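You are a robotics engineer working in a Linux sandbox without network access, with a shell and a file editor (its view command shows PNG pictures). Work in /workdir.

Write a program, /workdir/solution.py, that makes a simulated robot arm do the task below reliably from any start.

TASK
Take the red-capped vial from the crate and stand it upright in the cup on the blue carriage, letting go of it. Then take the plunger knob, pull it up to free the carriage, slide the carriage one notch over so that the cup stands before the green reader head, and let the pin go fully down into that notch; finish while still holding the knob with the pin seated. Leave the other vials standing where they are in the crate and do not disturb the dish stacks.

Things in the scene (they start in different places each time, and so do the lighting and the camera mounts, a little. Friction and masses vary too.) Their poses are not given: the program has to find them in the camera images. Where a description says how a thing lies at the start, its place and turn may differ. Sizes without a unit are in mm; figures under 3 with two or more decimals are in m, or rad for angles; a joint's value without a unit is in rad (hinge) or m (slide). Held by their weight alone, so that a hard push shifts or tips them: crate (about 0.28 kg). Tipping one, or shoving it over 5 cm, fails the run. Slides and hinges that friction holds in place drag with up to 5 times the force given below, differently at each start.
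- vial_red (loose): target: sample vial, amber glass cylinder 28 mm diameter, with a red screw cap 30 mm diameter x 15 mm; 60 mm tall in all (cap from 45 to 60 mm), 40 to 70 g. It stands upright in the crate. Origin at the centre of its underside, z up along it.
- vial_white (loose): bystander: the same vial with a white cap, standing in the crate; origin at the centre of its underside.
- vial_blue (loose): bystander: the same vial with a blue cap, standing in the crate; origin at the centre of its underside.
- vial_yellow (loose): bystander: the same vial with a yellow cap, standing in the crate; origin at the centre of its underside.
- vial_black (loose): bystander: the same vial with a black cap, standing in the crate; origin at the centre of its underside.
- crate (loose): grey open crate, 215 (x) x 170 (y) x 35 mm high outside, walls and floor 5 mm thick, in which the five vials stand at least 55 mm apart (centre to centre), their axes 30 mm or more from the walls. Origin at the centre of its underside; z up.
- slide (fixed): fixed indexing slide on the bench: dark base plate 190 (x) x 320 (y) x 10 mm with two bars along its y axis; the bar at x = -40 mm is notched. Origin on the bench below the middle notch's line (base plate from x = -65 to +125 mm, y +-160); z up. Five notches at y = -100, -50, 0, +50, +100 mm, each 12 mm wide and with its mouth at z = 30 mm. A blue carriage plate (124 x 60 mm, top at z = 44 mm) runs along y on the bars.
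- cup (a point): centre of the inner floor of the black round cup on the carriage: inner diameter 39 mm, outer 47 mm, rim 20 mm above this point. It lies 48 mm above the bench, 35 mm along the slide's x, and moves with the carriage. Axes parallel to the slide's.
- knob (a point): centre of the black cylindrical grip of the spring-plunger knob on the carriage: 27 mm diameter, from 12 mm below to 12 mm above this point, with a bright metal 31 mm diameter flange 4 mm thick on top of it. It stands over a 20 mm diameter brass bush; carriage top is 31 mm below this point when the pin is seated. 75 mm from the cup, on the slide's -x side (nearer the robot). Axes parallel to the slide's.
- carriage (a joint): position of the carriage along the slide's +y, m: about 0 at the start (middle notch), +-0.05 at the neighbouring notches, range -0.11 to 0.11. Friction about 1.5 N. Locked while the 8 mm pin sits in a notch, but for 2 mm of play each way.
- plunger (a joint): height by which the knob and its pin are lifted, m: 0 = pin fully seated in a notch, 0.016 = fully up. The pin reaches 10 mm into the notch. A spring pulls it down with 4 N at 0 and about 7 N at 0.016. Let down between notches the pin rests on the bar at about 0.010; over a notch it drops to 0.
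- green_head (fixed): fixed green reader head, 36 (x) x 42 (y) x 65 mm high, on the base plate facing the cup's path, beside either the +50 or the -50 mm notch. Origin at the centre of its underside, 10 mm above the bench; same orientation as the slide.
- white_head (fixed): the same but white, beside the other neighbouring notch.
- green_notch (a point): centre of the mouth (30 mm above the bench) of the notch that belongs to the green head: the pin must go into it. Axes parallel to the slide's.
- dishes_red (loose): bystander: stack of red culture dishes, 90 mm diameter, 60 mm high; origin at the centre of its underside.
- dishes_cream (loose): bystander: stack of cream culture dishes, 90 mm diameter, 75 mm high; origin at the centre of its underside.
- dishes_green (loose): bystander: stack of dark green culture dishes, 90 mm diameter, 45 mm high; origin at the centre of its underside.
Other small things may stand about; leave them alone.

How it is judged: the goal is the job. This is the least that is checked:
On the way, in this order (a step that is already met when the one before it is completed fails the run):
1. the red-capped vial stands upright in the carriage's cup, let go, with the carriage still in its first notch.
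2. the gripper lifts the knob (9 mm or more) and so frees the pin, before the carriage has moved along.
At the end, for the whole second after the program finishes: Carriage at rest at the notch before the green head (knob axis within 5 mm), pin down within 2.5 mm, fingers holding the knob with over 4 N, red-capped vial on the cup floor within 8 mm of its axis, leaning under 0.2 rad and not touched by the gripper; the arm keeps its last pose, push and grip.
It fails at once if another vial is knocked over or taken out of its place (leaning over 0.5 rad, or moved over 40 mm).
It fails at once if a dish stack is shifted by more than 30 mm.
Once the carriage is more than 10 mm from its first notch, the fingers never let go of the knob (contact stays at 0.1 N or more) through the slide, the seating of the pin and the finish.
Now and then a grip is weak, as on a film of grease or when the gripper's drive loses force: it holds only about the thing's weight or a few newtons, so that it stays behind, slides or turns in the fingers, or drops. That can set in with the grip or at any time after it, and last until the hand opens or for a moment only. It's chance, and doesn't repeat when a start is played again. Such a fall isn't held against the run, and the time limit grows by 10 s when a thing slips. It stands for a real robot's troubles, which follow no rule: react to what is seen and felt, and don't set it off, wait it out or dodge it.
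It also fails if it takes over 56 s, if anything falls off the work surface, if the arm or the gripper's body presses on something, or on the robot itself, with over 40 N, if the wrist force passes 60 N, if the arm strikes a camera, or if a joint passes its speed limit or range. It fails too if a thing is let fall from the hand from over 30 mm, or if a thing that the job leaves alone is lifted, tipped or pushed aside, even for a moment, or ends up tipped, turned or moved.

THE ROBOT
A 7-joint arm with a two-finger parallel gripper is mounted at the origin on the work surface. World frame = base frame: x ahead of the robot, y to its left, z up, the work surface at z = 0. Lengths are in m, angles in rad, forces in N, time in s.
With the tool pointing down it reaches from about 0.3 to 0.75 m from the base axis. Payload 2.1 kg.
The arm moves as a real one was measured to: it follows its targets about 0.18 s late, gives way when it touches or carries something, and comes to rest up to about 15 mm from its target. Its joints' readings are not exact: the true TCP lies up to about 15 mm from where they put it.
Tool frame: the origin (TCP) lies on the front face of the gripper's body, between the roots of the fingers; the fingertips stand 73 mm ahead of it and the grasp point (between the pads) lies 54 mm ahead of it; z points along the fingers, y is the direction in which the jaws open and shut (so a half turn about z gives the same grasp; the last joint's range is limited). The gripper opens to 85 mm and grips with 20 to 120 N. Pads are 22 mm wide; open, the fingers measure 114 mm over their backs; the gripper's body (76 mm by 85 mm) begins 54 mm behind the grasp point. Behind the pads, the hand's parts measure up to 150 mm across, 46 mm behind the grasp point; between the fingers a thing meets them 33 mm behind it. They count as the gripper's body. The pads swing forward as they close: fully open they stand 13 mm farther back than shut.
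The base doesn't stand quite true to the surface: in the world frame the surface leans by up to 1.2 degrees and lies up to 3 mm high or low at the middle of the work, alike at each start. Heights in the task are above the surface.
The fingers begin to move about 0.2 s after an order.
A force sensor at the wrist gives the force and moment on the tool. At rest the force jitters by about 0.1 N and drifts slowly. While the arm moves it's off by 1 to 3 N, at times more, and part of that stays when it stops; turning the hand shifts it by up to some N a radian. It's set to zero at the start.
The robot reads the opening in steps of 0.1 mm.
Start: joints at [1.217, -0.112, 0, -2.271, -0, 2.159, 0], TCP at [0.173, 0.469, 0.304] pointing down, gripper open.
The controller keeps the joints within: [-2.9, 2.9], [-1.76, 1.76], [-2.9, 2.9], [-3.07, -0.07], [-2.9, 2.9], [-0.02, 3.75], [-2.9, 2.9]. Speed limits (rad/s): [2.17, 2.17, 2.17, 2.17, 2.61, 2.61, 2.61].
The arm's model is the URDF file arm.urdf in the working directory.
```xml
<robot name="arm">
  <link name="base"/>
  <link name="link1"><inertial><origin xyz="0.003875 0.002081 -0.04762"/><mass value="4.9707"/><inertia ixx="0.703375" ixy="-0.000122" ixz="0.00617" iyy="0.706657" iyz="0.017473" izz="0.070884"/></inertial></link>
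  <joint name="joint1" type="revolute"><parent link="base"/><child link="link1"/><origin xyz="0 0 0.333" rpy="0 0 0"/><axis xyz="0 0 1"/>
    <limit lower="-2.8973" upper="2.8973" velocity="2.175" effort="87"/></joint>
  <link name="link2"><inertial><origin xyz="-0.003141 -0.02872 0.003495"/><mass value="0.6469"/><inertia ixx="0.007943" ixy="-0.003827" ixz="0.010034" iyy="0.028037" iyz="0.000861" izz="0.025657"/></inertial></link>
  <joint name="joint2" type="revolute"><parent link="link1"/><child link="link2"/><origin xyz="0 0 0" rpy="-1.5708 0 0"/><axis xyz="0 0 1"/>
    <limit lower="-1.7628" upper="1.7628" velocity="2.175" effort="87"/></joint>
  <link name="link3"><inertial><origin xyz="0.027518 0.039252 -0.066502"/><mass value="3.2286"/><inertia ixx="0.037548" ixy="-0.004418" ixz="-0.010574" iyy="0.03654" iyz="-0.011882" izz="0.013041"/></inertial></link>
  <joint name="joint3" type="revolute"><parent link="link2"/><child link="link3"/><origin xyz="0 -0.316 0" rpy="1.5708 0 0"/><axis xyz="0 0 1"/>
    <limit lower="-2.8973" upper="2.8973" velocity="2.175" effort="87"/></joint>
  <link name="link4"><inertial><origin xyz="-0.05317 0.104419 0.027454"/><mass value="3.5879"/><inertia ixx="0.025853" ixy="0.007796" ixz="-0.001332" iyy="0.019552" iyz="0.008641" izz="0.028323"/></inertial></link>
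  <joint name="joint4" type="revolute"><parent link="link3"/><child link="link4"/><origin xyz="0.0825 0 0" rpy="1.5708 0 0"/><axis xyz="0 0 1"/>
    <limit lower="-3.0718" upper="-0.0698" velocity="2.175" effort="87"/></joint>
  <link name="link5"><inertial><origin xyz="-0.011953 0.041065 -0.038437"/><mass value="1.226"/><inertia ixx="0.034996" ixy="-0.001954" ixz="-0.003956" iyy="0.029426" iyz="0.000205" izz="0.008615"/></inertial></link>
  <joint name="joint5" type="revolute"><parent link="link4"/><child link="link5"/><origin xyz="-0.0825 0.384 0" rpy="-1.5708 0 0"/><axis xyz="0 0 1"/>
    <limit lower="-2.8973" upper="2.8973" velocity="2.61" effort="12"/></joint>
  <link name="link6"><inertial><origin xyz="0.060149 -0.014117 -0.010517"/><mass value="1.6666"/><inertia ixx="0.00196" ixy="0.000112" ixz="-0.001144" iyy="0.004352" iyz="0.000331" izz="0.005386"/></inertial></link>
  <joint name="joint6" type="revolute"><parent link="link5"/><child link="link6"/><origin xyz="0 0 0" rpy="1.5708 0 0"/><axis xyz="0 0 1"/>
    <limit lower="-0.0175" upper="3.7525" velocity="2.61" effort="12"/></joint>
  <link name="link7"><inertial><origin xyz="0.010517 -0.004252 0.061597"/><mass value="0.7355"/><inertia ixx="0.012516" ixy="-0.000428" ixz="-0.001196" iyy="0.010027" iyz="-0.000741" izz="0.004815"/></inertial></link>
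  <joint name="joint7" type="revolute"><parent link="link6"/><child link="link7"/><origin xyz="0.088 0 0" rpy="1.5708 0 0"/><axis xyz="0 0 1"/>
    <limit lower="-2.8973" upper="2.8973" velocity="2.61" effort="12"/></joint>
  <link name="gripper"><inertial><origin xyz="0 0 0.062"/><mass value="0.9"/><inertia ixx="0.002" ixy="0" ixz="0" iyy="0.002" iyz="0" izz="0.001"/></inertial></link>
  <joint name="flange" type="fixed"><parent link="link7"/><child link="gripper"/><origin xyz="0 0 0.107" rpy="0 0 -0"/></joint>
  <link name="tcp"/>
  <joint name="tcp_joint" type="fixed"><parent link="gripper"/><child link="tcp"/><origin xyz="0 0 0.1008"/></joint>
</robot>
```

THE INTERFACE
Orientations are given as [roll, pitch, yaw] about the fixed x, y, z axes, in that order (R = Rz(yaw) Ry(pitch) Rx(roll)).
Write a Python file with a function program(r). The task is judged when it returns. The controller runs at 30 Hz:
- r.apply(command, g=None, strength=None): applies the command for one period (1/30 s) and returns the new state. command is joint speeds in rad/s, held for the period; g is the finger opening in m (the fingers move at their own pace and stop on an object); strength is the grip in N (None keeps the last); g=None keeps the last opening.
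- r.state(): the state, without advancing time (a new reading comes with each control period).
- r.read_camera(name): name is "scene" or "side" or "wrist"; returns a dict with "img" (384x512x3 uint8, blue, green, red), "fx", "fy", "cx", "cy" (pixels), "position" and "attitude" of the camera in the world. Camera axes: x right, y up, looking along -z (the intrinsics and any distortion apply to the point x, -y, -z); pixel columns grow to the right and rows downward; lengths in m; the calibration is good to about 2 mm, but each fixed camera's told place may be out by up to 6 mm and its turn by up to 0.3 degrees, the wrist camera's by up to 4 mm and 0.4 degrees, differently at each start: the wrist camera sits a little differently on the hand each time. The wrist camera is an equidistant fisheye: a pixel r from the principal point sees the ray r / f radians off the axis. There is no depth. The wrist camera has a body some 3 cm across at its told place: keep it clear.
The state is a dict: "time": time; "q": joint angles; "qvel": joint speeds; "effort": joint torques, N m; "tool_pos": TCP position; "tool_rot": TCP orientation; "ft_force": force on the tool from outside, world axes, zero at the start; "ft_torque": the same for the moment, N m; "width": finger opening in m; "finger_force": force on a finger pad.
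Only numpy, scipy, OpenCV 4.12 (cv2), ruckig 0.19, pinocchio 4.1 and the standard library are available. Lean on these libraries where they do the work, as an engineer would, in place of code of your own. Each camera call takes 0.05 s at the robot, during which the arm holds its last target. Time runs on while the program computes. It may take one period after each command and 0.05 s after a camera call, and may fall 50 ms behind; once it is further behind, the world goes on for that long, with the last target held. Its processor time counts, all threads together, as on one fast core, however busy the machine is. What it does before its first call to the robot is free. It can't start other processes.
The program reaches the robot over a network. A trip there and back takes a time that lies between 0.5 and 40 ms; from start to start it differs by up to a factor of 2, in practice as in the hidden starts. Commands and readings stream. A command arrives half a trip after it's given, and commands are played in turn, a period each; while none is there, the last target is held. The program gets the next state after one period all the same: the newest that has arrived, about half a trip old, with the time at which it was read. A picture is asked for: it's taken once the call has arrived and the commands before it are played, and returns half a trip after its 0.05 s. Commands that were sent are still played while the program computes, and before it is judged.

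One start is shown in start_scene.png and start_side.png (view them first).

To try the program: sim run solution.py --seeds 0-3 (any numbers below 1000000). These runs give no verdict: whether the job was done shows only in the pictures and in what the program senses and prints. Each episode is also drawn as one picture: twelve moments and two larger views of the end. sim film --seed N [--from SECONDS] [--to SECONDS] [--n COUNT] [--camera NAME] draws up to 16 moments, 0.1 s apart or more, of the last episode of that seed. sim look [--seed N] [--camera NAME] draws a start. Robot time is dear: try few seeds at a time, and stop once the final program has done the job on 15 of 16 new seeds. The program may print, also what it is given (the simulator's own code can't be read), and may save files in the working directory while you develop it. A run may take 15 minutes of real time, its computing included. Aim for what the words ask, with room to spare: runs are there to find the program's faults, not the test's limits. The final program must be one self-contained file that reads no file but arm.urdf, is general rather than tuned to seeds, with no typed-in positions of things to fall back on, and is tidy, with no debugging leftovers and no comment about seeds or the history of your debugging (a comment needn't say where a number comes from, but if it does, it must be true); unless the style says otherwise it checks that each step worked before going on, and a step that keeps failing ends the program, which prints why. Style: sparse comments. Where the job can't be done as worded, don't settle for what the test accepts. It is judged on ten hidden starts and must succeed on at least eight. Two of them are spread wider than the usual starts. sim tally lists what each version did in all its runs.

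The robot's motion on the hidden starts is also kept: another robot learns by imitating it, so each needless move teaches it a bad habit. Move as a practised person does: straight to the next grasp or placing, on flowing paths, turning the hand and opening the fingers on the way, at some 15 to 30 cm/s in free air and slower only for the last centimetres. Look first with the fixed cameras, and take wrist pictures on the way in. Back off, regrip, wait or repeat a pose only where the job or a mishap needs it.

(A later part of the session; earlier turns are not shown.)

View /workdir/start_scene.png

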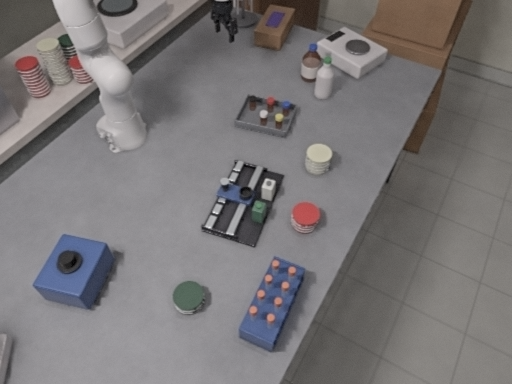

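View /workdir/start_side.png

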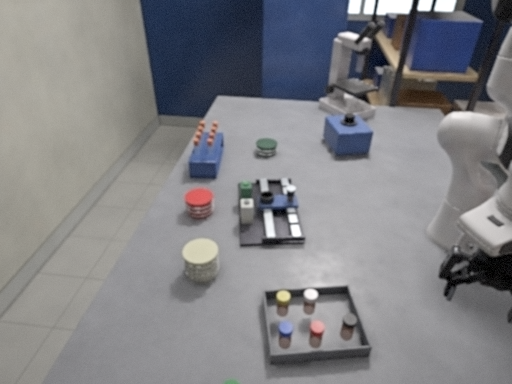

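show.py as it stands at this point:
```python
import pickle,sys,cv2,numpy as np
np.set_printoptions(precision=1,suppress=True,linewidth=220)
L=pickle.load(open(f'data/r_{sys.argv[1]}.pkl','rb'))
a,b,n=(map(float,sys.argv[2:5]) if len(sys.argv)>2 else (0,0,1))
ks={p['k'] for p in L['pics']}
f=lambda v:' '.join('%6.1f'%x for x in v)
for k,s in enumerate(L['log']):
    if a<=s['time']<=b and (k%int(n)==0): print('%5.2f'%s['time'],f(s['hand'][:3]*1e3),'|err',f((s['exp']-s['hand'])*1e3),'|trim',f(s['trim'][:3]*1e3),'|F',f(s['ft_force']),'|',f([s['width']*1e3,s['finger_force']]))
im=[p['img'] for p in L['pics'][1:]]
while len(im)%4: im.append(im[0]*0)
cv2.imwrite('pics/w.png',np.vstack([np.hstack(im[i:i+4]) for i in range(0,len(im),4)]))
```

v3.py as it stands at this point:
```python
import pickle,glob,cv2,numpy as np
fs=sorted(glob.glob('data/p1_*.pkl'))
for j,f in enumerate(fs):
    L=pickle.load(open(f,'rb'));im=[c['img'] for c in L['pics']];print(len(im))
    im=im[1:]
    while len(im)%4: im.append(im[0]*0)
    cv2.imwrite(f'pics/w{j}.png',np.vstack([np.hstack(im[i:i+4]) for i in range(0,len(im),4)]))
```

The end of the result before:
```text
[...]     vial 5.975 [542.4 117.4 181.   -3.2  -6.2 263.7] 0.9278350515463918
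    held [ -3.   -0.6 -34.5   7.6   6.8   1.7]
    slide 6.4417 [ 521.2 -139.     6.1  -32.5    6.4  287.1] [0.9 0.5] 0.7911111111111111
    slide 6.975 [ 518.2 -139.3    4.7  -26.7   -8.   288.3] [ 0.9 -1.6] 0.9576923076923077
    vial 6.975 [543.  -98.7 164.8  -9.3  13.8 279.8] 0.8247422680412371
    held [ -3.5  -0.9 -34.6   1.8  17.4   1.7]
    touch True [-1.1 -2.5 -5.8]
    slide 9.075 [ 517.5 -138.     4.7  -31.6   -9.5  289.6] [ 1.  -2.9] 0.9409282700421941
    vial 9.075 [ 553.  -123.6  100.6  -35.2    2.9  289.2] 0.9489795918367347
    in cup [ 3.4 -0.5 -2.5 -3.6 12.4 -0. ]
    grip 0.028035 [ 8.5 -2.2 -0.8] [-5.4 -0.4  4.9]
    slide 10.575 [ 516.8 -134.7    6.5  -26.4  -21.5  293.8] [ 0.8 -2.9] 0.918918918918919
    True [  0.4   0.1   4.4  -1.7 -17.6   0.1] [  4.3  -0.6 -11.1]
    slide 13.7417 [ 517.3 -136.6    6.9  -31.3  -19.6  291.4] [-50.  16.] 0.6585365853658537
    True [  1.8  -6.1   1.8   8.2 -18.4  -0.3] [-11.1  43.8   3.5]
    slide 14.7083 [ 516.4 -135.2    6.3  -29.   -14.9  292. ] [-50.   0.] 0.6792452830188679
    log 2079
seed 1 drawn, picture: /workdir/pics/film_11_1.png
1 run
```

```bash
cd /workdir; python3 show.py 2079 0 20 3
```

View /workdir/pics/w.png

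```text
 0.31  173.4  469.4  232.6 |err   -0.0   -0.0   -0.0   -0.0    0.0   -0.0 |trim    0.0    0.0    0.0 |F    0.0    0.2   -0.1 |   85.4    0.0
 0.41  173.4  469.4  232.6 |err    0.1   -0.1   -0.1    0.0    0.0   -0.4 |trim    0.0   -0.0   -0.0 |F   -0.0   -0.0    0.1 |   85.4    0.0
 0.51  173.7  469.3  232.6 |err    0.8   -1.0   -1.5   -0.1    0.1   -3.6 |trim    0.3   -0.3   -0.4 |F   -0.3    0.6    0.3 |   84.0    0.0
 0.61  176.4  467.4  231.5 |err    2.1   -2.5   -3.9   -0.5   -2.1  -11.7 |trim    1.5   -1.5   -2.1 |F   -1.3    1.2    0.3 |   70.9    0.0
 0.71  185.3  461.2  226.0 |err    1.9   -2.1   -3.7   -1.7   -5.1  -11.2 |trim    3.8   -3.6   -4.7 |F   -1.8    0.9   -0.2 |   56.6    0.0
 0.81  203.0  451.0  216.3 |err   -1.6    0.7   -0.1   -3.6   -4.6    2.6 |trim    6.4   -5.3   -6.8 |F   -1.6    0.1    0.5 |   54.0    0.0
 0.91  227.8  438.8  205.7 |err   -7.4    4.8    4.0   -5.6   -2.6   17.7 |trim    7.7   -5.6   -7.2 |F   -1.3    0.4   -1.2 |   54.0    0.0
 1.01  254.1  427.2  197.3 |err  -11.8    7.8    5.6   -6.5   -0.9   25.0 |trim    6.8   -4.2   -6.1 |F   -0.8   -1.2    0.2 |   54.0    0.0
 1.11  276.4  416.7  190.3 |err  -10.7    9.5    5.7   -6.2    0.8   24.1 |trim    5.0   -1.7   -4.5 |F   -1.4   -0.6   -0.7 |   54.0    0.0
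 1.21  295.3  408.6  184.9 |err   -5.4    8.7    4.1   -4.9    2.2   19.3 |trim    4.5    1.2   -3.1 |F   -1.5   -0.7   -1.2 |   54.0    0.0
 1.31  315.8  402.6  180.9 |err   -1.3    5.7    1.1   -2.2    4.6   15.2 |trim    6.5    3.4   -2.8 |F   -3.0   -0.2    1.3 |   54.0    0.0
 1.41  341.5  395.9  176.3 |err   -2.3    3.6   -1.2    2.9    6.8   13.9 |trim    9.7    4.2   -3.7 |F   -2.1    0.2    0.3 |   54.0    0.0
 1.51  371.4  385.8  169.1 |err   -7.4    4.6   -1.0   11.0    6.6   14.5 |trim   11.7    4.5   -5.4 |F   -2.5   -0.1    0.9 |   54.0    0.0
 1.61  400.4  374.4  159.4 |err  -11.4    7.1    1.6   14.3    2.9   17.4 |trim   11.4    5.7   -6.5 |F   -2.8    1.1   -0.9 |   54.0    0.0
 1.71  425.1  364.9  149.3 |err  -11.3    7.7    4.8    9.5   -2.1   20.2 |trim    9.9    7.7   -6.4 |F   -2.8   -1.4   -0.9 |   54.0    0.0
 1.88  460.8  354.4  137.5 |err  -10.4    5.0    6.3    2.3   -2.8   25.2 |trim    8.5    9.5   -4.8 |F   -1.4   -0.7    0.8 |   54.0    0.0
 1.98  477.2  350.6  133.8 |err   -7.1    1.9    4.2    1.9    0.9   15.0 |trim    7.2   10.3   -3.1 |F   -3.3   -0.4    0.0 |   54.0    0.0
 2.08  493.6  346.8  131.1 |err   -3.6   -0.9   -0.1    1.7    6.7   10.0 |trim    7.6    9.7   -2.9 |F   -3.4   -0.1    0.4 |   54.0    0.0
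 2.17  512.2  340.9  125.8 |err   -4.3   -0.9   -2.8    0.5   10.3   12.8 |trim    8.7    8.3   -4.7 |F   -2.4    0.9    0.9 |   54.0    0.0
 2.27  529.3  332.4  115.4 |err   -7.3    1.9   -0.9    1.3    6.4   14.8 |trim    8.4    7.4   -7.1 |F   -1.9   -0.4    1.6 |   54.0    0.0
 2.38  540.4  323.5  101.1 |err   -7.6    5.5    4.6    5.7   -5.8   13.5 |trim    6.6    8.0   -8.0 |F   -2.7   -0.7    0.6 |   54.0    0.0
 2.54  548.7  316.6   81.4 |err   -4.2    5.0   12.2   11.7  -14.6   12.2 |trim    4.9   10.0   -5.8 |F   -3.6   -0.6   -0.8 |   54.0    0.0
 2.64  550.9  317.7   77.6 |err   -2.0    0.9   10.7   10.5  -10.2    7.5 |trim    4.0   11.2   -1.1 |F   -3.6   -0.3   -0.8 |   54.0    0.0
 2.74  553.3  320.1   79.5 |err   -1.9   -3.7    4.4    5.3   -1.9    3.1 |trim    3.6   10.5    2.2 |F   -4.3   -0.5    0.6 |   54.0    0.0
 2.84  555.4  320.2   80.8 |err   -2.7   -5.1   -1.6    0.6    2.5    1.7 |trim    2.8    8.3    2.5 |F   -3.9   -0.0    0.5 |   54.0    0.0
 2.94  557.0  317.5   79.6 |err   -3.5   -3.5   -4.8   -2.6    1.0    5.2 |trim    1.6    6.0    0.5 |F   -4.4   -0.5    0.9 |   54.0    0.0
 3.04  557.6  314.2   75.6 |err   -3.8   -0.9   -3.6   -4.4   -1.6    9.8 |trim   -0.1    4.8   -2.0 |F   -3.8   -1.1    0.2 |   54.0    0.0
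 3.14  556.7  312.7   70.1 |err   -2.7    0.2    0.5   -5.5   -3.4   10.9 |trim   -1.6    4.6   -3.3 |F   -3.8   -1.0   -0.0 |   54.0    0.0
 3.24  554.6  314.1   66.2 |err   -0.5   -1.4    3.6   -7.2   -4.1    7.7 |trim   -2.5    4.5   -2.6 |F   -4.0   -0.5   -0.8 |   54.0    0.0
 3.34  553.1  316.8   65.6 |err    1.1   -4.2    3.1   -9.5   -3.5    3.4 |trim   -2.4    3.4   -1.1 |F   -4.3   -0.1    0.0 |   54.0    0.0
 3.44  553.3  317.5   65.7 |err    0.9   -4.9   -0.0   -8.5   -1.3   -0.2 |trim   -1.9    1.3   -0.6 |F   -4.0   -0.1    0.5 |   54.0    0.0
 3.54  554.2  315.2   64.3 |err   -0.0   -2.7   -3.5   -5.8    0.6   -1.2 |trim   -1.7   -0.7   -1.9 |F   -4.4   -0.3    0.3 |   54.0    0.0
 3.64  554.6  311.8   58.7 |err   -0.4    0.8   -3.8   -3.6    0.9    0.7 |trim   -1.8   -1.3   -4.6 |F   -3.4   -0.8    0.2 |   54.0    0.0
 3.74  554.1  309.7   48.7 |err    0.1    2.8    0.0   -2.0   -0.7    1.6 |trim   -1.9   -0.6   -6.8 |F   -3.4   -0.8    0.5 |   54.0    0.0
 3.84  552.9  310.2   37.5 |err    1.3    2.4    6.3   -0.5   -2.6   -0.8 |trim   -1.7    0.7   -6.6 |F   -4.0   -0.6   -0.7 |   54.0    0.0
 3.94  551.2  311.9   30.8 |err    3.0    0.7   10.2    1.0   -3.5   -3.1 |trim   -0.9    1.5   -3.4 |F   -4.4   -0.6   -1.9 |   54.0    0.0
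 4.04  551.0  313.5   31.2 |err    3.2   -1.0    8.3    1.3   -1.6   -3.4 |trim    0.6    1.6    0.9 |F   -4.5    0.1   -0.6 |   52.6    0.0
 4.14  553.4  314.3   35.4 |err    0.8   -1.8    3.4   -0.5    5.3   -2.1 |trim    1.7    0.9    3.8 |F   -4.0    0.1    0.2 |   38.3    0.0
 4.24  556.4  313.6   39.8 |err   -2.2   -1.1   -1.4   -3.0   11.8    0.2 |trim    1.6    0.2    4.5 |F   -3.9   -0.4    0.0 |   28.7   39.4
 4.34  557.2  311.9   41.0 |err   -3.1    0.6   -2.7   -3.6   11.3    1.8 |trim    0.4   -0.0    3.5 |F   -3.6   -0.7    0.1 |   28.7   39.4
 4.44  555.5  311.0   40.1 |err   -1.3    1.5   -1.8   -2.5    4.3    0.8 |trim   -0.8    0.5    2.5 |F   -3.9   -1.0   -0.3 |   28.7   39.4
 4.54  553.5  312.0   39.5 |err    0.7    0.6    0.3   -1.5   -0.2   -0.8 |trim   -1.0    1.1    2.1 |F   -3.9   -0.6   -0.5 |   28.7   39.4
 4.64  552.6  313.6   40.1 |err    1.5   -1.1    5.1   -0.3   -0.4   -2.0 |trim   -0.5    1.1    3.7 |F   -4.0   -0.6   -1.3 |   28.7   39.4
 4.74  553.6  314.5   46.9 |err    0.6   -1.9    9.0    1.4   -0.3   -2.2 |trim    0.1    0.4    8.4 |F   -3.7   -0.5   -2.6 |   28.7   39.4
 4.84  555.9  314.8   65.2 |err   -1.7   -2.3    5.6    1.3   -0.5   -1.5 |trim    0.0   -0.5   14.4 |F   -3.7   -0.1   -2.5 |   28.7   39.4
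 4.94  558.2  314.6   93.5 |err   -4.1   -2.1   -5.3   -1.6    1.1    0.0 |trim   -1.1   -1.5   18.1 |F   -3.6   -0.4   -0.7 |   28.7   39.4
 5.04  558.1  313.3  123.7 |err   -4.1   -1.9  -16.9   -5.1    4.0    1.1 |trim   -3.1   -2.6   16.7 |F   -4.4   -0.2    0.9 |   28.7   39.4
 5.14  556.4  310.2  147.1 |err   -2.6   -2.8  -22.4   -5.8    5.2    1.7 |trim   -4.7   -4.1   10.6 |F   -4.0   -0.4    1.9 |   28.7   39.4
 5.24  555.9  303.0  158.3 |err   -2.3   -4.2  -19.5   -2.4    4.5    7.5 |trim   -5.8   -6.9    2.8 |F   -4.1    1.5    1.3 |   28.7   39.4
 5.34  555.0  286.9  156.4 |err   -1.6   -2.6   -8.3    5.3   -4.6   20.6 |trim   -6.9  -10.9   -3.1 |F   -4.8    0.6    0.7 |   28.7   39.4
 5.44  554.6  261.7  148.0 |err   -1.4    3.0    5.0   10.7  -17.2   23.3 |trim   -7.5  -14.3   -4.0 |F   -3.9    1.2   -1.3 |   28.7   39.4
 5.54  557.2  230.5  143.3 |err   -4.2   11.0   12.2   11.0  -18.2   16.8 |trim   -8.5  -15.3   -0.0 |F   -2.8   -0.1   -1.2 |   28.7   39.4
 5.64  559.5  198.8  147.6 |err   -6.8   17.6    9.1    8.7  -10.4   10.7 |trim  -11.0  -13.0    5.5 |F   -2.3   -0.9   -2.1 |   28.7   39.4
 5.74  557.8  172.2  158.4 |err   -5.4   18.1   -1.1    4.3   -1.8    6.9 |trim  -14.0   -8.6    8.3 |F   -3.8   -0.7   -0.5 |   28.7   39.4
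 5.84  552.3  151.2  167.5 |err   -0.1   12.5  -10.0   -0.1    3.5    2.5 |trim  -15.8   -5.2    6.3 |F   -3.7   -0.6    1.2 |   28.7   39.4
 5.94  546.6  130.9  168.4 |err    5.4    6.1  -10.7   -1.7    3.7   -2.3 |trim  -15.0   -4.6    1.4 |F   -5.1    0.5    0.8 |   28.7   39.4
 6.11  544.6   85.9  155.5 |err    7.0   11.6    2.2    3.2   -2.6   -3.4 |trim  -12.2   -5.3   -1.6 |F   -4.1   -0.9   -1.1 |   28.7   39.4
 6.21  545.1   61.8  151.2 |err    6.2   14.2    6.6    6.1   -5.6   -0.6 |trim   -9.2   -2.7    0.3 |F   -4.9   -1.0   -1.1 |   28.7   39.4
 6.31  547.3   42.7  152.3 |err    3.8    9.8    5.5    8.3   -4.3   -2.6 |trim   -6.8   -0.3    3.3 |F   -3.8   -0.3   -1.2 |   28.7   39.4
 6.41  549.6   23.0  155.7 |err    1.3    4.4    2.2    7.6    1.7   -5.2 |trim   -5.5   -0.6    5.3 |F   -3.6    1.4    0.2 |   28.7   39.4
 6.58  551.0  -22.6  160.0 |err   -0.4   11.6   -2.2    3.7   10.6   -0.9 |trim   -5.3   -1.7    5.5 |F   -4.8   -1.7    0.5 |   28.7   39.4
 6.67  548.8  -46.7  160.1 |err    1.7   14.5   -2.6    1.8    9.5    3.3 |trim   -5.3    1.1    4.4 |F   -4.4   -2.5   -0.3 |   28.7   39.4
 6.78  546.0  -63.5  159.3 |err    5.0    8.7   -3.8   -1.2    6.2    0.4 |trim   -3.9    3.6    2.8 |F   -4.5   -0.6   -0.3 |   28.7   39.4
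 6.88  544.0  -77.8  156.2 |err    7.9    1.3   -4.4   -6.1    2.1   -4.3 |trim   -1.1    3.1    0.4 |F   -3.9   -0.1    0.2 |   28.7   39.4
 6.97  544.8  -94.3  150.5 |err    8.2   -0.4   -2.3   -9.3   -2.5   -4.7 |trim    2.8    0.4   -2.0 |F   -5.3    0.0   -0.0 |   28.7   39.4
 7.14  552.6 -119.7  140.5 |err    2.1    7.5    4.5   -6.5   -2.2    1.7 |trim    5.4    0.5   -1.8 |F   -3.9   -1.2   -0.6 |   28.7   39.4
 7.24  556.1 -124.2  137.7 |err   -0.7    6.3    5.6   -7.1   -3.1    3.7 |trim    6.0    3.1    0.3 |F   -3.6   -2.2   -1.3 |   28.7   39.4
 7.34  558.3 -120.3  137.7 |err   -2.9   -0.7    2.1   -8.3   -1.7   -1.9 |trim    5.3    4.5    1.8 |F   -4.3   -0.8   -0.6 |   28.7   39.4
 7.44  560.9 -116.0  137.7 |err   -5.9   -6.6   -3.4   -6.0    1.5   -8.7 |trim    3.5    2.9    1.1 |F   -3.6    0.3    0.8 |   28.7   39.4
 7.54  560.6 -116.8  133.4 |err   -6.2   -6.8   -5.6   -0.9    3.8   -6.7 |trim    0.6   -0.5   -1.9 |F   -3.8    0.3    1.0 |   28.7   39.4
 7.64  556.2 -123.3  123.3 |err   -2.4   -0.9   -0.9    4.0    0.5   -0.2 |trim   -1.9   -2.9   -4.7 |F   -4.5   -0.6    0.1 |   28.7   39.4
 7.74  550.6 -130.4  112.6 |err    2.7    5.9    6.4    5.5   -6.9    2.6 |trim   -2.2   -2.2   -4.5 |F   -4.8   -1.9   -0.4 |   28.7   39.4
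 7.84  548.6 -132.3  108.3 |err    4.4    7.6    8.7    4.3  -10.8    1.6 |trim   -0.6    0.9   -1.3 |F   -4.2   -1.5   -1.2 |   28.7   39.4
 7.94  550.7 -127.8  109.1 |err    2.1    3.1    5.0    3.8   -6.7   -5.6 |trim    1.1    3.8    1.7 |F   -3.6   -1.3    0.3 |   28.7   39.4
 8.04  553.8 -121.5  109.9 |err   -1.0   -3.3    0.4    3.9   -0.4  -15.9 |trim    1.5    4.2    2.7 |F   -4.1   -0.0   -0.9 |   28.7   39.4
 8.14  555.0 -118.9  109.8 |err   -2.2   -6.0   -2.8    2.2    2.9  -18.1 |trim    0.8    2.1    1.9 |F   -3.6    0.4   -0.0 |   28.7   39.4
 8.24  554.0 -122.3  108.5 |err   -1.3   -2.6   -4.2    0.8    2.2  -10.8 |trim   -0.1   -0.3   -0.1 |F   -4.2    0.1   -0.2 |   28.7   39.4
 8.34  552.4 -128.2  104.8 |err    0.3    3.3   -3.4    0.8    0.3   -0.4 |trim   -0.4   -0.5   -2.4 |F   -3.9   -1.2    0.3 |   28.7   39.5
 8.44  551.8 -127.8   99.0 |err    0.9    2.9   -0.8   -2.7    0.0    3.2 |trim   -0.1    1.1   -4.0 |F   -4.3   -0.7   -0.3 |   28.7   39.6
 8.54  552.6 -125.2   92.7 |err    0.1    0.3    2.2   -2.2    0.3   -1.8 |trim    0.2    2.1   -4.4 |F   -4.2   -0.2   -0.9 |   28.7   39.6
 8.64  553.5 -122.9   87.5 |err   -0.8   -2.0    3.9   -1.7    0.5   -6.5 |trim    0.1    1.8   -3.6 |F   -4.1   -0.2   -0.6 |   28.7   39.6
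 8.74  554.5 -122.5   85.6 |err   -0.6    0.1   -0.2    0.8    2.0   -0.0 |trim   -0.1    1.2   -2.8 |F   -3.1   -0.3    1.6 |   28.7   39.7
 8.84  554.6 -123.5   85.7 |err   -0.7    1.1   -0.2    0.6    3.7    2.1 |trim   -0.5    1.4   -2.9 |F   -3.9   -0.6    2.2 |   28.7   39.7
 8.94  554.7 -123.3   85.6 |err   -0.9    0.9   -0.1   -0.5    4.6    2.3 |trim   -0.8    1.8   -2.9 |F   -4.4   -0.9    0.3 |   30.0    1.4
 9.04  554.8 -122.1   85.2 |err   -1.0   -0.3    0.2   -2.0    4.7    0.9 |trim   -1.2    2.1   -2.9 |F   -4.0   -0.8   -0.1 |   44.4    0.0
 9.21  555.1 -120.4   85.1 |err   -1.3   -2.0    0.3   -3.6    5.4   -1.4 |trim   -1.7    1.6   -2.8 |F   -4.1   -0.7    0.1 |   60.0    0.0
 9.31  555.1 -120.6   85.1 |err   -1.5   -2.1    0.0   -4.1    5.9   -1.0 |trim   -2.3    0.7   -2.7 |F   -3.8   -0.3   -0.0 |   60.0    0.0
 9.41  554.0 -122.1   84.5 |err   -2.2   -1.8   -1.0   -5.1    5.9    1.7 |trim   -3.3   -0.4   -3.1 |F   -3.5   -0.1    0.3 |   60.0    0.0
 9.51  549.3 -125.2   81.4 |err   -2.8   -1.1   -0.5   -7.7    0.8    6.5 |trim   -5.2   -1.5   -4.0 |F   -3.4   -0.4    0.5 |   60.0    0.0
 9.61  540.1 -130.3   74.1 |err   -3.5    1.1    3.5   -6.6   -5.6   10.4 |trim   -8.1   -2.1   -4.2 |F   -3.3   -0.2    0.7 |   60.0    0.0
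 9.71  525.7 -136.0   64.4 |err   -2.4    3.5    9.4   -2.7   -9.7   14.4 |trim  -11.6   -1.8   -2.3 |F   -2.8   -0.5    0.2 |   60.0    0.0
 9.81  507.1 -140.2   57.9 |err    1.8    4.2   12.4   -0.9  -10.7   14.2 |trim  -14.3   -0.6    2.0 |F   -3.1   -1.4   -0.2 |   60.0    0.0
 9.91  489.3 -142.6   58.5 |err    7.0    3.0    9.4   -2.1   -8.0    9.6 |trim  -14.6    0.7    7.0 |F   -4.9   -0.8   -1.3 |   60.0    0.0
10.01  478.3 -143.9   65.7 |err    9.3    1.2    0.9   -2.1   -0.3    4.9 |trim  -12.2    1.3    9.9 |F   -5.0   -0.6   -0.2 |   60.0    0.0
10.11  476.3 -145.0   73.9 |err    6.5    0.3   -8.0    3.2   12.0    2.2 |trim  -12.2    1.3    8.8 |F   -4.0   -0.6    1.7 |   60.0    0.0
10.21  474.7 -145.1   75.6 |err    5.5   -0.7  -10.0    3.7   14.9    2.3 |trim  -12.2    1.3    4.5 |F   -3.6   -0.7    1.6 |   60.0    0.0
10.31  471.6 -144.4   71.8 |err    7.4   -1.9   -6.3    2.2   13.2    2.6 |trim  -12.2    1.3    0.4 |F   -3.5   -0.9    0.4 |   49.2    0.0
10.41  469.1 -143.7   66.5 |err    9.3   -2.8   -1.1    1.5   11.7    2.3 |trim  -12.2    1.3   -1.6 |F   -4.0   -0.6   -0.2 |   34.3    0.0
10.51  469.3 -144.5   66.1 |err    8.8   -2.1   -0.7    3.9   15.0    2.4 |trim  -12.2    1.3   -2.0 |F   -5.5   -0.8    4.8 |   28.0   58.9
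10.68  469.3 -144.6   66.0 |err   -0.0   -0.0    0.0   -0.2    0.1   -0.2 |trim  -12.2    1.3   -2.2 |F   -5.3   -0.4    5.4 |   28.0   58.9
10.78  469.3 -144.6   66.0 |err    0.0    0.0    0.2    0.6    2.0   -0.2 |trim  -12.2    1.3   -2.1 |F   -4.0    0.0    4.5 |   28.0   58.8
10.88  469.4 -144.5   66.1 |err   -0.1   -0.1    1.1    5.0   10.3   -0.2 |trim  -12.2    1.3   -1.8 |F   -2.1   -0.7    1.5 |   28.0   58.8
10.97  469.5 -144.5   66.2 |err   -0.2   -0.1    3.1    6.6   14.0   -0.1 |trim  -12.2    1.3   -0.7 |F   -0.4   -1.4   -2.1 |   28.0   59.1
11.07  469.6 -144.5   66.4 |err   -0.3   -0.1    5.7    6.5   14.6    0.1 |trim  -12.2    1.3    1.5 |F   -0.7   -1.5   -4.7 |   28.0   59.3
11.18  469.7 -144.5   67.9 |err   -0.4   -0.1    7.4    6.8   16.1    0.1 |trim  -12.2    1.3    4.9 |F   -1.4   -1.4   -5.5 |   28.0   59.3
11.28  469.7 -144.4   72.2 |err    0.0   -0.0   -1.8   -0.1    0.2   -0.3 |trim  -12.2    1.3    7.4 |F   -0.8   -1.2   -6.5 |   28.0   59.4
11.38  469.5 -144.4   77.6 |err    0.3   -0.2   -7.2    0.3    2.8   -0.3 |trim  -12.2    1.2    5.7 |F    0.2   -1.3   -5.0 |   28.0   59.4
11.47  469.6 -144.4   75.6 |err    0.7   -1.2   -5.3    5.2   10.9   -0.6 |trim  -12.2    0.9    2.5 |F    2.1   -1.3   -6.1 |   28.0   59.4
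11.57  469.6 -144.6   70.7 |err    1.8   -3.9   -0.4    7.2   13.0   -1.5 |trim  -12.2   -0.4    0.8 |F    3.5    1.5   -5.7 |   28.0   59.4
11.68  469.7 -145.1   67.1 |err    3.1   -8.1    3.2    6.3   10.6   -4.9 |trim  -12.2   -3.5    1.3 |F    2.8    6.3   -5.1 |   28.0   59.5
11.78  469.9 -146.5   66.5 |err    4.5  -12.4    3.8    4.1    6.8   -9.1 |trim  -12.2   -8.7    3.0 |F    2.3   10.0   -5.3 |   28.0   59.6
11.88  470.3 -149.0   67.7 |err    5.7  -16.1    2.6   -2.5    0.8  -11.1 |trim  -12.2  -15.4    4.4 |F    1.7   14.7   -7.3 |   28.0   60.0
11.97  470.1 -149.6   67.7 |err    7.6  -21.9    2.6  -14.6   -7.5  -12.3 |trim  -12.2  -24.5    5.6 |F   -0.4   25.5   -4.4 |   28.0   60.5
12.07  470.0 -150.0   67.8 |err    9.4  -28.1    2.5  -26.7  -11.6  -13.2 |trim  -12.2  -25.0    6.7 |F   -2.8   33.8   -3.2 |   28.0   60.8
12.18  470.1 -150.3   67.8 |err   11.0  -33.8    2.5  -33.0  -11.7  -13.7 |trim  -12.2  -25.0    7.8 |F   -4.9   38.0   -1.9 |   28.0   61.0
12.28  470.1 -150.3   67.8 |err   12.5  -38.0    2.5  -33.4  -11.4  -13.5 |trim  -12.2  -25.0    9.0 |F   -4.4   39.3   -1.8 |   28.0   61.1
12.38  470.3 -150.4   67.9 |err   13.2  -40.3    2.4  -33.0  -10.9  -13.4 |trim  -12.2  -25.0   10.1 |F   -6.5   40.6   -1.8 |   28.0   61.1
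12.47  470.4 -150.5   67.9 |err   13.5  -41.4    2.4  -32.6  -10.3  -13.4 |trim  -12.2  -25.0   11.1 |F   -8.3   41.5   -1.5 |   28.0   61.2
12.57  470.6 -150.7   67.8 |err   13.6  -41.9    2.5  -29.4  -10.1  -14.8 |trim  -12.2  -25.0   12.2 |F  -11.2   44.5    4.7 |   28.0   61.7
12.68  470.6 -150.8   67.9 |err   13.6  -42.0    2.4  -21.2  -10.3  -12.9 |trim  -12.2  -25.0   13.3 |F  -10.8   45.1    4.1 |   28.0   61.7
12.78  470.7 -150.8   67.9 |err   13.6  -42.1    2.4  -11.6   -7.9   -9.7 |trim  -12.2  -25.0   14.4 |F  -10.8   44.0    3.1 |   28.0   61.6
12.88  470.9 -150.8   67.9 |err   13.5  -42.2    2.4   -8.0   -3.7   -7.7 |trim  -12.2  -25.0   15.5 |F  -10.1   43.8    1.8 |   28.0   61.5
12.97  470.9 -150.8   67.9 |err   13.4  -42.3    2.4   -7.8   -2.6   -7.5 |trim  -12.2  -25.0   16.5 |F   -9.8   43.5    1.2 |   28.0   61.5
13.07  470.9 -150.8   67.9 |err   13.4  -42.3    2.3   -8.3   -2.3   -6.8 |trim  -12.2  -25.0   17.6 |F   -9.9   43.9    0.8 |   28.0   61.5
13.18  470.9 -150.8   68.0 |err   13.4  -42.3    2.3   -8.8   -1.9   -5.2 |trim  -12.2  -25.0   18.6 |F   -9.9   43.6    0.0 |   28.0   61.4
13.28  470.9 -150.8   68.0 |err   13.4  -42.3    2.3   -9.2   -1.5   -3.5 |trim  -12.2  -25.0   19.7 |F   -9.8   43.4   -0.6 |   28.0   61.4
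13.38  470.9 -150.8   68.0 |err   13.4  -42.3    2.3   -9.6   -1.1   -2.4 |trim  -12.2  -25.0   20.7 |F   -9.4   43.6   -1.1 |   28.0   61.3
13.47  470.9 -150.8   68.0 |err   13.4  -42.3    2.3   -9.8   -0.4   -1.8 |trim  -12.2  -25.0   21.7 |F   -9.4   43.3   -1.6 |   28.0   61.3
13.57  471.0 -150.8   68.0 |err   13.4  -42.4    2.3   -9.9    0.4   -1.3 |trim  -12.2  -25.0   22.8 |F   -9.2   43.3   -2.3 |   28.0   61.3
13.68  471.0 -150.7   68.0 |err   13.4  -42.4    2.2  -10.1    1.0   -0.7 |trim  -12.2  -25.0   23.8 |F   -9.0   43.0   -2.9 |   28.0   61.2
13.84  471.0 -150.7   68.1 |err   13.4  -42.4    2.2  -10.7    1.4    0.1 |trim  -12.2  -25.0   24.8 |F   -8.8   42.9   -4.0 |   28.0   61.2
13.94  471.0 -150.7   68.1 |err   13.4  -42.4    2.1  -11.0    1.6    0.4 |trim  -12.2  -25.0   25.0 |F   -8.7   42.9   -4.1 |   28.0   61.2
14.04  471.0 -150.7   68.0 |err   13.4  -42.4    1.1  -11.0    1.7    0.4 |trim  -12.2  -25.0   25.0 |F   -8.5   42.9   -3.2 |   28.0   61.2
14.14  471.0 -150.7   67.9 |err   13.3  -42.4   -0.9  -10.1    2.5    0.6 |trim  -12.2  -25.0   24.8 |F  -10.6   43.5    1.2 |   28.0   61.4
14.24  471.1 -150.7   67.8 |err   -0.0   -0.0    0.0    0.5    0.6    0.0 |trim  -12.2  -25.0   24.2 |F  -11.6   44.1    5.0 |   28.0   61.6
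14.34  470.9 -149.5   67.5 |err    0.1   -1.2    0.4    4.6    3.0    2.3 |trim  -12.2  -25.0   24.2 |F   -6.7   24.8   -2.3 |   28.0   60.6
14.44  471.0 -148.9   68.7 |err    0.1   -1.8   -0.9   31.0   14.9   11.6 |trim  -12.2  -25.0   24.3 |F    0.3   13.3   -7.4 |   28.0   60.5
14.54  471.1 -148.8   72.2 |err   -0.1   -1.9   -4.3   43.7   25.6   12.5 |trim  -12.2  -25.0   23.4 |F    1.5   12.1   -6.6 |   28.0   62.6
14.64  471.0 -149.3   74.6 |err    0.0   -1.4   -6.7   43.1   26.2   15.2 |trim  -12.2  -25.0   21.1 |F    4.4    9.6   -5.6 |   28.0   62.3
```

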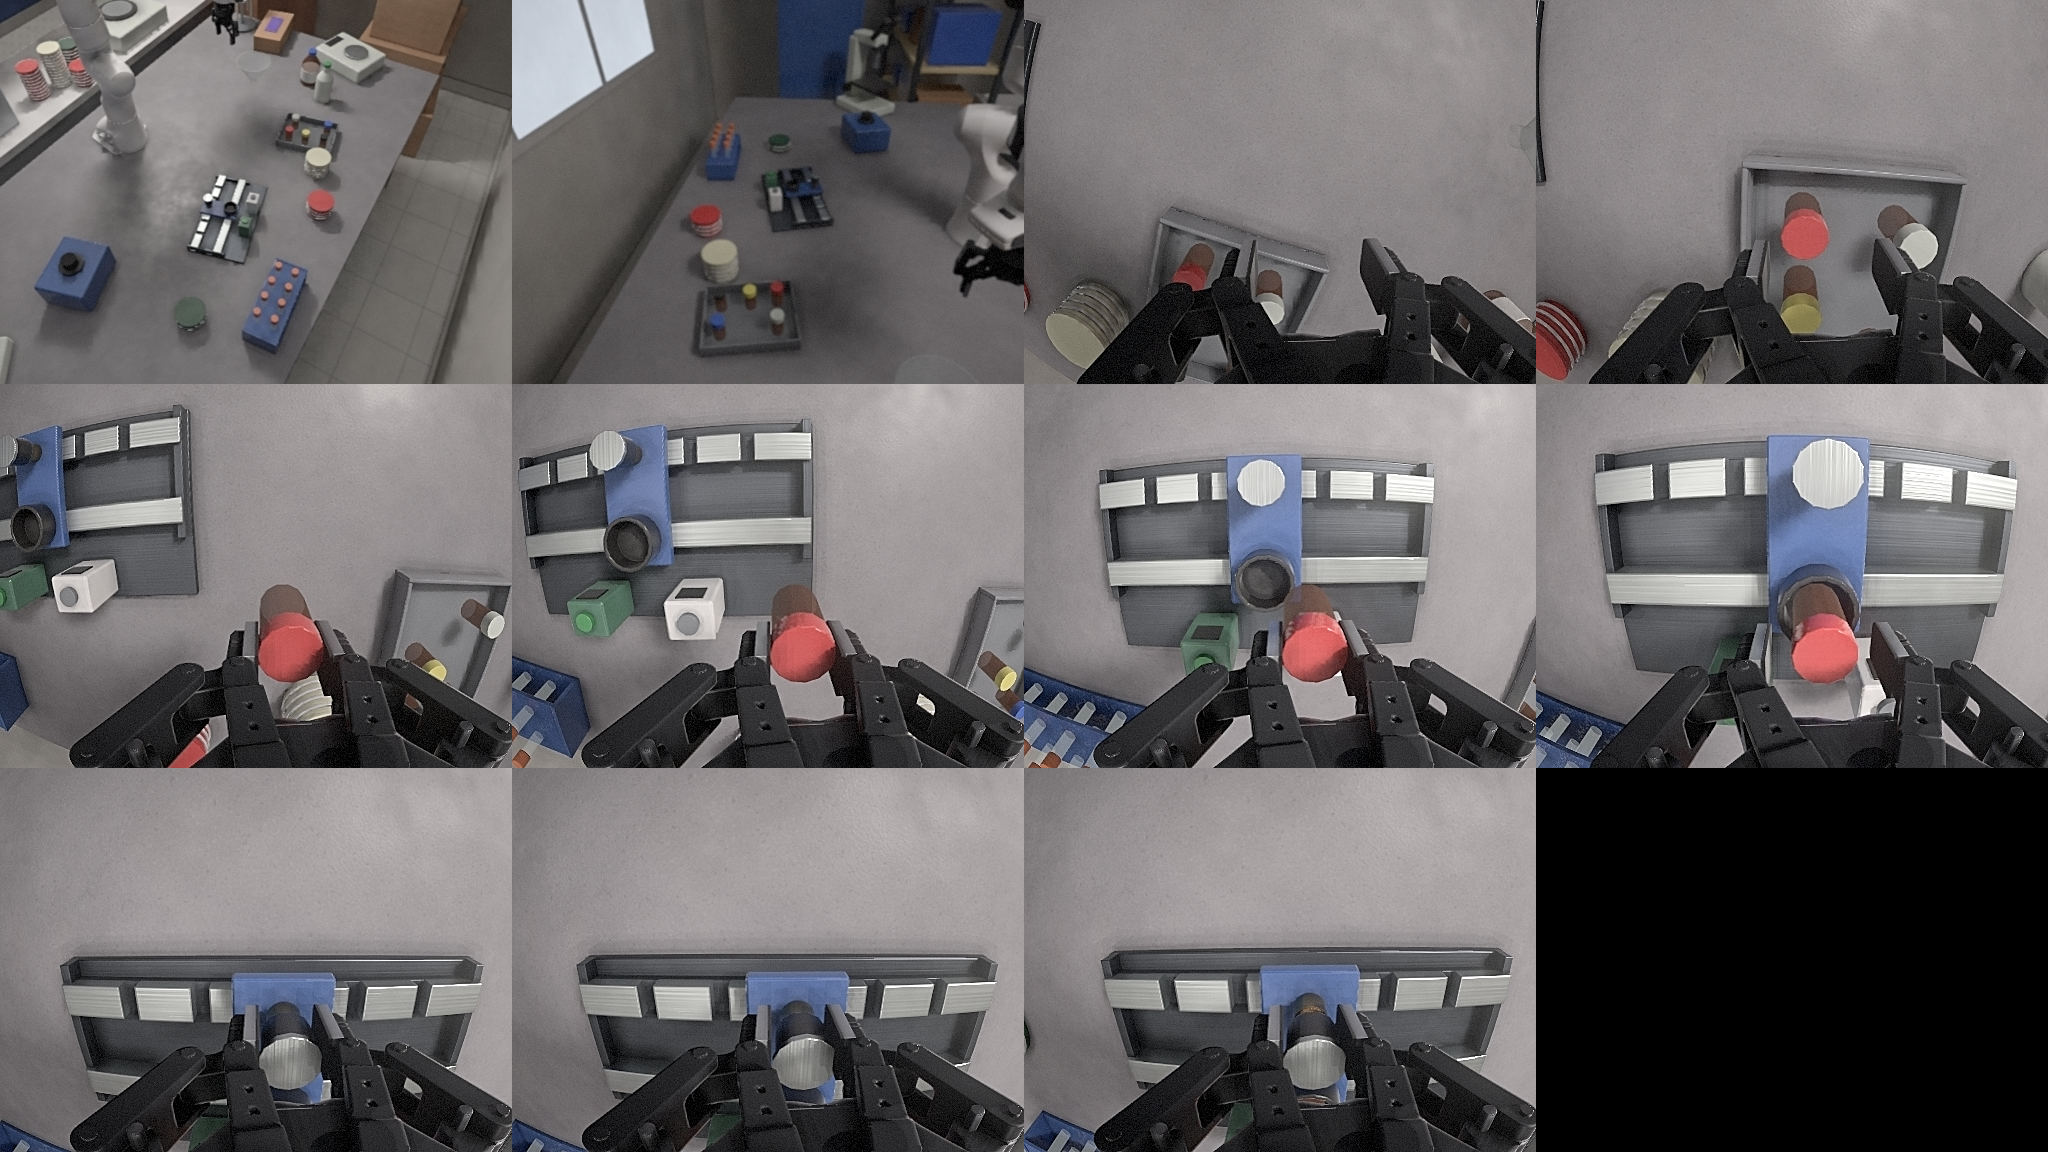

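```bash
cd /workdir; cat > id.py <<'E'
import pickle,glob,numpy as np,pinocchio as pin
from scipy.optimize import least_squares
np.set_printoptions(precision=2,suppress=True,linewidth=200)
M=pin.buildModelFromUrdf('arm.urdf');Dt=M.createData();F=M.getFrameId('tcp')
L=pickle.load(open(sorted(glob.glob('data/p1_*.pkl'))[0],'rb'))
A=[(np.array([q for q,s in L['log']]),[s for q,s in L['log']])]
L=pickle.load(open('data/r_2079.pkl','rb'))['log'][:225]
A.append((L[0]['q']+np.cumsum([s['cmd'] for s in L],0)/30,L))
for U,S in A:
    t=np.array([s['time'] for s in S]);q=np.array([s['q'] for s in S]);v=np.array([s['qvel'] for s in S]);e=np.array([s['effort'] for s in S])
    tau=e-np.array([pin.computeGeneralizedGravity(M,Dt,x).copy() for x in q])
    J=np.array([pin.computeFrameJacobian(M,Dt,x,F,pin.LOCAL_WORLD_ALIGNED).copy() for x in q])
    ok=np.convolve(np.abs(np.diff(t,prepend=t[0])-1/30)>.01,np.ones(4))[:len(t)]==0
    for d in (0,.5,1,1.5,2,2.5,3):
        k=np.arange(len(t));u=np.stack([np.interp(k-d,k,U[:,j]) for j in range(7)],1);E=u-q
        def res(p):
            Kx=np.repeat(p[14:16],3);Dx=np.repeat(p[16:18],3)
            w=Kx*np.einsum('nij,nj->ni',J,E)-Dx*np.einsum('nij,nj->ni',J,v)
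            return (p[:7]*E-p[7:14]*v+np.einsum('nij,ni->nj',J,w)+p[18:]-tau)[ok].ravel()
        s=least_squares(res,np.zeros(25));print(d,np.std(s.fun).round(3),s.x)
    print(np.diff(t)[:50])
E
python3 id.py
```

```text
0 0.233 [ 47.6   30.51  42.97  23.12  30.96  22.88  11.6   10.93   5.43   9.61   5.51   4.41   3.22   2.22 167.19   5.19  18.99   1.06   0.4   -0.01   0.33  -0.21   0.08  -0.07   0.08]
0.5 0.198 [ 49.91  32.56  43.43  24.16  31.91  25.17  12.2   10.7    5.88   9.14   5.96   4.31   3.5    2.21 198.67   6.26  21.34   1.15   0.38   0.02   0.3   -0.22   0.06  -0.07   0.09]
1 0.163 [ 51.69  34.81  43.18  24.67  32.7   27.65  12.51  10.21   6.39   8.41   6.3    4.13   3.75   2.12 237.97   7.45  24.06   1.22   0.35   0.07   0.26  -0.23   0.05  -0.08   0.09]
1.5 0.141 [ 52.71  37.25  42.44  24.44  33.28  30.05  12.55   9.43   6.84   7.47   6.39   3.82   3.85   1.96 279.32   8.41  25.89   1.22   0.31   0.11   0.22  -0.24   0.03  -0.08   0.1 ]
2 0.143 [ 52.77  40.06  41.08  23.22  33.79  32.55  12.36   8.36   7.35   6.31   6.27   3.46   3.87   1.76 325.14   9.12  27.19   1.15   0.27   0.16   0.19  -0.25   0.02  -0.09   0.1 ]
2.5 0.173 [ 51.93  42.9   39.64  21.33  34.18  34.64  12.11   7.09   7.69   5.07   5.87   3.     3.68   1.54 362.87   9.3   26.15   1.     0.22   0.19   0.16  -0.26   0.    -0.09   0.1 ]
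3 0.227 [ 50.13  45.75  37.93  18.93  34.54  36.36  11.83   5.67   7.89   3.75   5.29   2.5    3.37   1.31 389.99   8.91  23.12   0.79   0.18   0.22   0.14  -0.27  -0.01  -0.09   0.09]
[0.03 0.03 0.03 0.03 0.03 0.03 0.03 0.03 0.03 0.03 0.03 0.03 0.03 0.03 0.03 0.03 0.03 0.03 0.03 0.1  0.03 0.03 0.03 0.03 0.03 0.03 0.03 0.03 0.03 0.03 0.03 0.03 0.03 0.03 0.03 0.03 0.03 0.03 0.03
 0.1  0.03 0.03 0.03 0.03 0.03 0.03 0.03 0.03 0.03 0.03]
0 0.462 [ 30.07  21.19  15.55   9.31  33.1   17.58   7.78  10.13   3.93   6.54   1.87   5.33   2.19   1.5  178.15   9.31  17.87   1.29   0.43   0.01   1.35  -0.33   0.04  -0.08   0.03]
0.5 0.395 [ 38.7   24.39  22.86  11.21  34.23  20.18   8.44  10.3    4.59   7.33   2.53   5.47   2.62   1.63 202.78  11.01  20.02   1.55   0.57   0.06   1.17  -0.33   0.04  -0.09   0.03]
1 0.314 [ 46.65  28.24  33.24  13.61  35.09  23.46   9.15   9.98   5.32   8.23   3.35   5.45   3.14   1.71 234.36  12.44  22.95   1.72   0.68   0.12   0.9   -0.32   0.03  -0.1    0.03]
1.5 0.239 [ 52.31  32.93  45.11  16.15  35.66  27.45   9.69   9.15   6.12   9.01   4.2    5.22   3.67   1.7  273.24  13.5   25.92   1.78   0.72   0.19   0.61  -0.32   0.03  -0.12   0.04]
2 0.172 [ 51.84  38.92  61.05  18.96  35.85  32.48  10.31   7.38   7.06   9.63   5.15   4.78   4.27   1.6  323.22  13.58  29.83   1.69   0.63   0.27   0.2   -0.32   0.02  -0.13   0.05]
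2.5 0.177 [ 45.73  46.73  77.33  20.71  35.73  38.17  10.75   5.2    8.15   9.7    5.79   4.11   4.77   1.39 380.55  13.01  32.92   1.5    0.44   0.37  -0.22  -0.32   0.    -0.15   0.07]
3 0.278 [ 29.35  57.04  96.26  20.61  35.16  44.51  11.37   2.35   9.45   9.02   6.     3.18   5.19   1.09 445.91  11.28  35.8    1.25   0.05   0.5   -0.74  -0.34  -0.02  -0.16   0.09]
[0.03 0.03 0.03 0.03 0.03 0.03 0.03 0.03 0.03 0.03 0.03 0.03 0.03 0.03 0.03 0.03 0.03 0.03 0.03 0.03 0.03 0.03 0.03 0.03 0.03 0.03 0.03 0.03 0.03 0.03 0.03 0.03 0.03 0.03 0.03 0.03 0.03 0.03 0.03
 0.03 0.03 0.03 0.03 0.1  0.03 0.03 0.03 0.03 0.03 0.03]
```

```bash
cd /workdir; cat > id2.py <<'E'
import pickle,glob,sys,numpy as np,pinocchio as pin
np.set_printoptions(precision=2,suppress=True,linewidth=200)
M=pin.buildModelFromUrdf('arm.urdf');Dt=M.createData();F=M.getFrameId('tcp')
L=pickle.load(open(sorted(glob.glob('data/p1_*.pkl'))[0],'rb'))
A=[[s for q,s in L['log']],pickle.load(open('data/r_2079.pkl','rb'))['log'][:225]]+[pickle.load(open(f'data/r_{t}.pkl','rb'))['log'][:200] for t in sys.argv[1:]]
for S in A:
    t=np.array([s['time'] for s in S]);q=np.array([s['q'] for s in S]);v=np.array([s['qvel'] for s in S]);e=np.array([s['effort'] for s in S])
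    a=np.gradient(v,t,axis=0)
    tau=e-np.array([pin.rnea(M,Dt,*x).copy() for x in zip(q,v,a)])
    print()
    for j in range(7):
        m=np.abs(v[:,j])>.02
        X=np.stack([a[m,j],np.sign(v[m,j]),v[m,j],np.ones(m.sum())],1);c=np.linalg.lstsq(X,tau[m,j],rcond=None)[0]
        print(j,'arm,fric,visc,bias',c,np.std(X@c-tau[m,j]).round(2),m.sum())
S=A[0]
for s in S[108:200:4]: print(s['effort']-pin.computeGeneralizedGravity(M,Dt,s['q']),s['qvel']*100)
E
python3 id2.py
```

```text

0 arm,fric,visc,bias [ 0.04  0.91 -1.85  0.37] 0.23 209
1 arm,fric,visc,bias [ 0.04  1.06  0.4  -0.46] 0.13 261
2 arm,fric,visc,bias [-0.02  0.69 -1.52  0.48] 0.17 237
3 arm,fric,visc,bias [ 0.07  1.19  0.14 -0.41] 0.06 253
4 arm,fric,visc,bias [0.11 0.97 0.01 0.06] 0.06 211
5 arm,fric,visc,bias [ 0.09  0.42  0.22 -0.06] 0.04 225
6 arm,fric,visc,bias [ 0.03  0.54 -0.06 -0.02] 0.04 208

0 arm,fric,visc,bias [-0.02  0.1  -0.77 -0.1 ] 0.22 182
1 arm,fric,visc,bias [-0.02  1.12  0.15 -0.32] 0.24 162
2 arm,fric,visc,bias [-0.03  0.58 -0.19  0.81] 0.2 162
3 arm,fric,visc,bias [ 0.07  1.15  0.06 -0.3 ] 0.13 139
4 arm,fric,visc,bias [ 0.1   1.   -0.07  0.09] 0.04 90
5 arm,fric,visc,bias [ 0.12  0.43  0.18 -0.04] 0.04 158
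6 arm,fric,visc,bias [ 0.04  0.54 -0.05 -0.04] 0.04 138
[-0.27 -0.49  1.28 -0.65  1.03  0.26 -0.45] [-0.6   0.58 -0.01 -0.08  0.28  1.75  0.24]
[-0.12 -0.55  1.29 -0.6   1.11  0.4  -0.5 ] [-0.37  0.2  -0.05  0.   -0.    0.58  0.02]
[-0.12 -0.56  1.29 -0.6   1.15  0.43 -0.47] [-0.05 -0.12  0.02 -0.07 -0.16  0.05 -0.05]
[-0.18 -0.6   1.19 -0.59  1.1   0.39 -0.51] [-0.1  -0.06 -0.03  0.02  0.01 -0.04 -0.08]
[-0.12 -0.51  1.18 -0.59  1.08  0.36 -0.51] [ 0.04 -0.08 -0.18  0.03 -0.07 -0.09 -0.01]
[-0.34 -0.48  1.16 -0.16  1.14  0.43 -0.5 ] [-0.41 -0.02 -0.03 -0.03  0.79  0.2  -0.64]
[-0.22 -0.35  1.32  0.17  1.01  0.38 -0.46] [-1.47 -0.2   0.06  0.05  1.2   0.12 -1.8 ]
[-0.04 -0.32  1.4   0.17  1.06  0.33 -0.49] [-0.9   0.09  0.    0.02  0.28  0.02 -0.82]
[-0.11 -0.33  1.3   0.25  1.1   0.39 -0.55] [ 0.   -0.04  0.09 -0.1   0.19  0.04 -0.22]
[-0.09 -0.32  1.36  0.23  1.04  0.39 -0.55] [ 0.05 -0.02 -0.01  0.04  0.11 -0.01  0.06]
[-0.11 -0.29  1.32  0.23  1.05  0.4  -0.55] [ 0.04  0.06 -0.03  0.03 -0.01  0.05  0.03]
[-0.11 -0.35  1.32  0.24  1.1   0.37 -0.57] [-0.03 -0.06  0.06 -0.1  -0.11 -0.04  0.12]
[ 0.03 -0.27  1.46  0.29  1.07  0.39 -0.48] [-0.1  -0.17  0.21 -0.17 -0.17  0.11 -0.08]
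[ 0.39 -0.2   1.58  0.61  1.06  0.37 -0.4 ] [ 0.06  0.08  1.96 -0.23  0.66  0.23 -0.1 ]
[ 0.12 -0.27  1.29  0.61  1.07  0.4  -0.41] [0.   0.11 1.6  0.12 0.22 0.07 0.07]
[ 0.08 -0.31  1.26  0.62  1.07  0.38 -0.39] [-0.    0.06  0.08 -0.08  0.03  0.03 -0.01]
[ 0.1  -0.28  1.41  0.58  1.1   0.48 -0.43] [ 0.08 -0.05 -0.09  0.04  0.02 -0.23  0.01]
[ 0.08 -0.25  1.39  0.61  1.1   0.37 -0.38] [-0.09  0.15  0.   -0.17  0.03  0.19  0.03]
[ 0.15 -0.26  1.34  0.61  1.06  0.35 -0.42] [ 0.02 -0.04 -0.07 -0.07 -0.09 -0.17  0.14]
[ 0.15 -0.37  1.31  0.7   1.08  0.42 -0.43] [ 0.01 -0.13 -0.15  0.    0.01  0.25 -0.21]
[ 0.12 -1.2   1.03  0.92  0.91  0.26 -0.39] [-0.08  0.07 -0.1  -0.03  0.03  0.07 -0.07]
[ 0.21 -3.16  0.37  1.65  0.31 -0.34 -0.27] [-0.07 -5.03  0.14  1.76 -0.03 -0.02 -0.07]
[ 0.25 -3.73 -0.39  1.88 -0.69 -0.56 -0.09] [ -0.08 -20.1   -0.25   6.76  -0.03 -22.09  -0.12]
```

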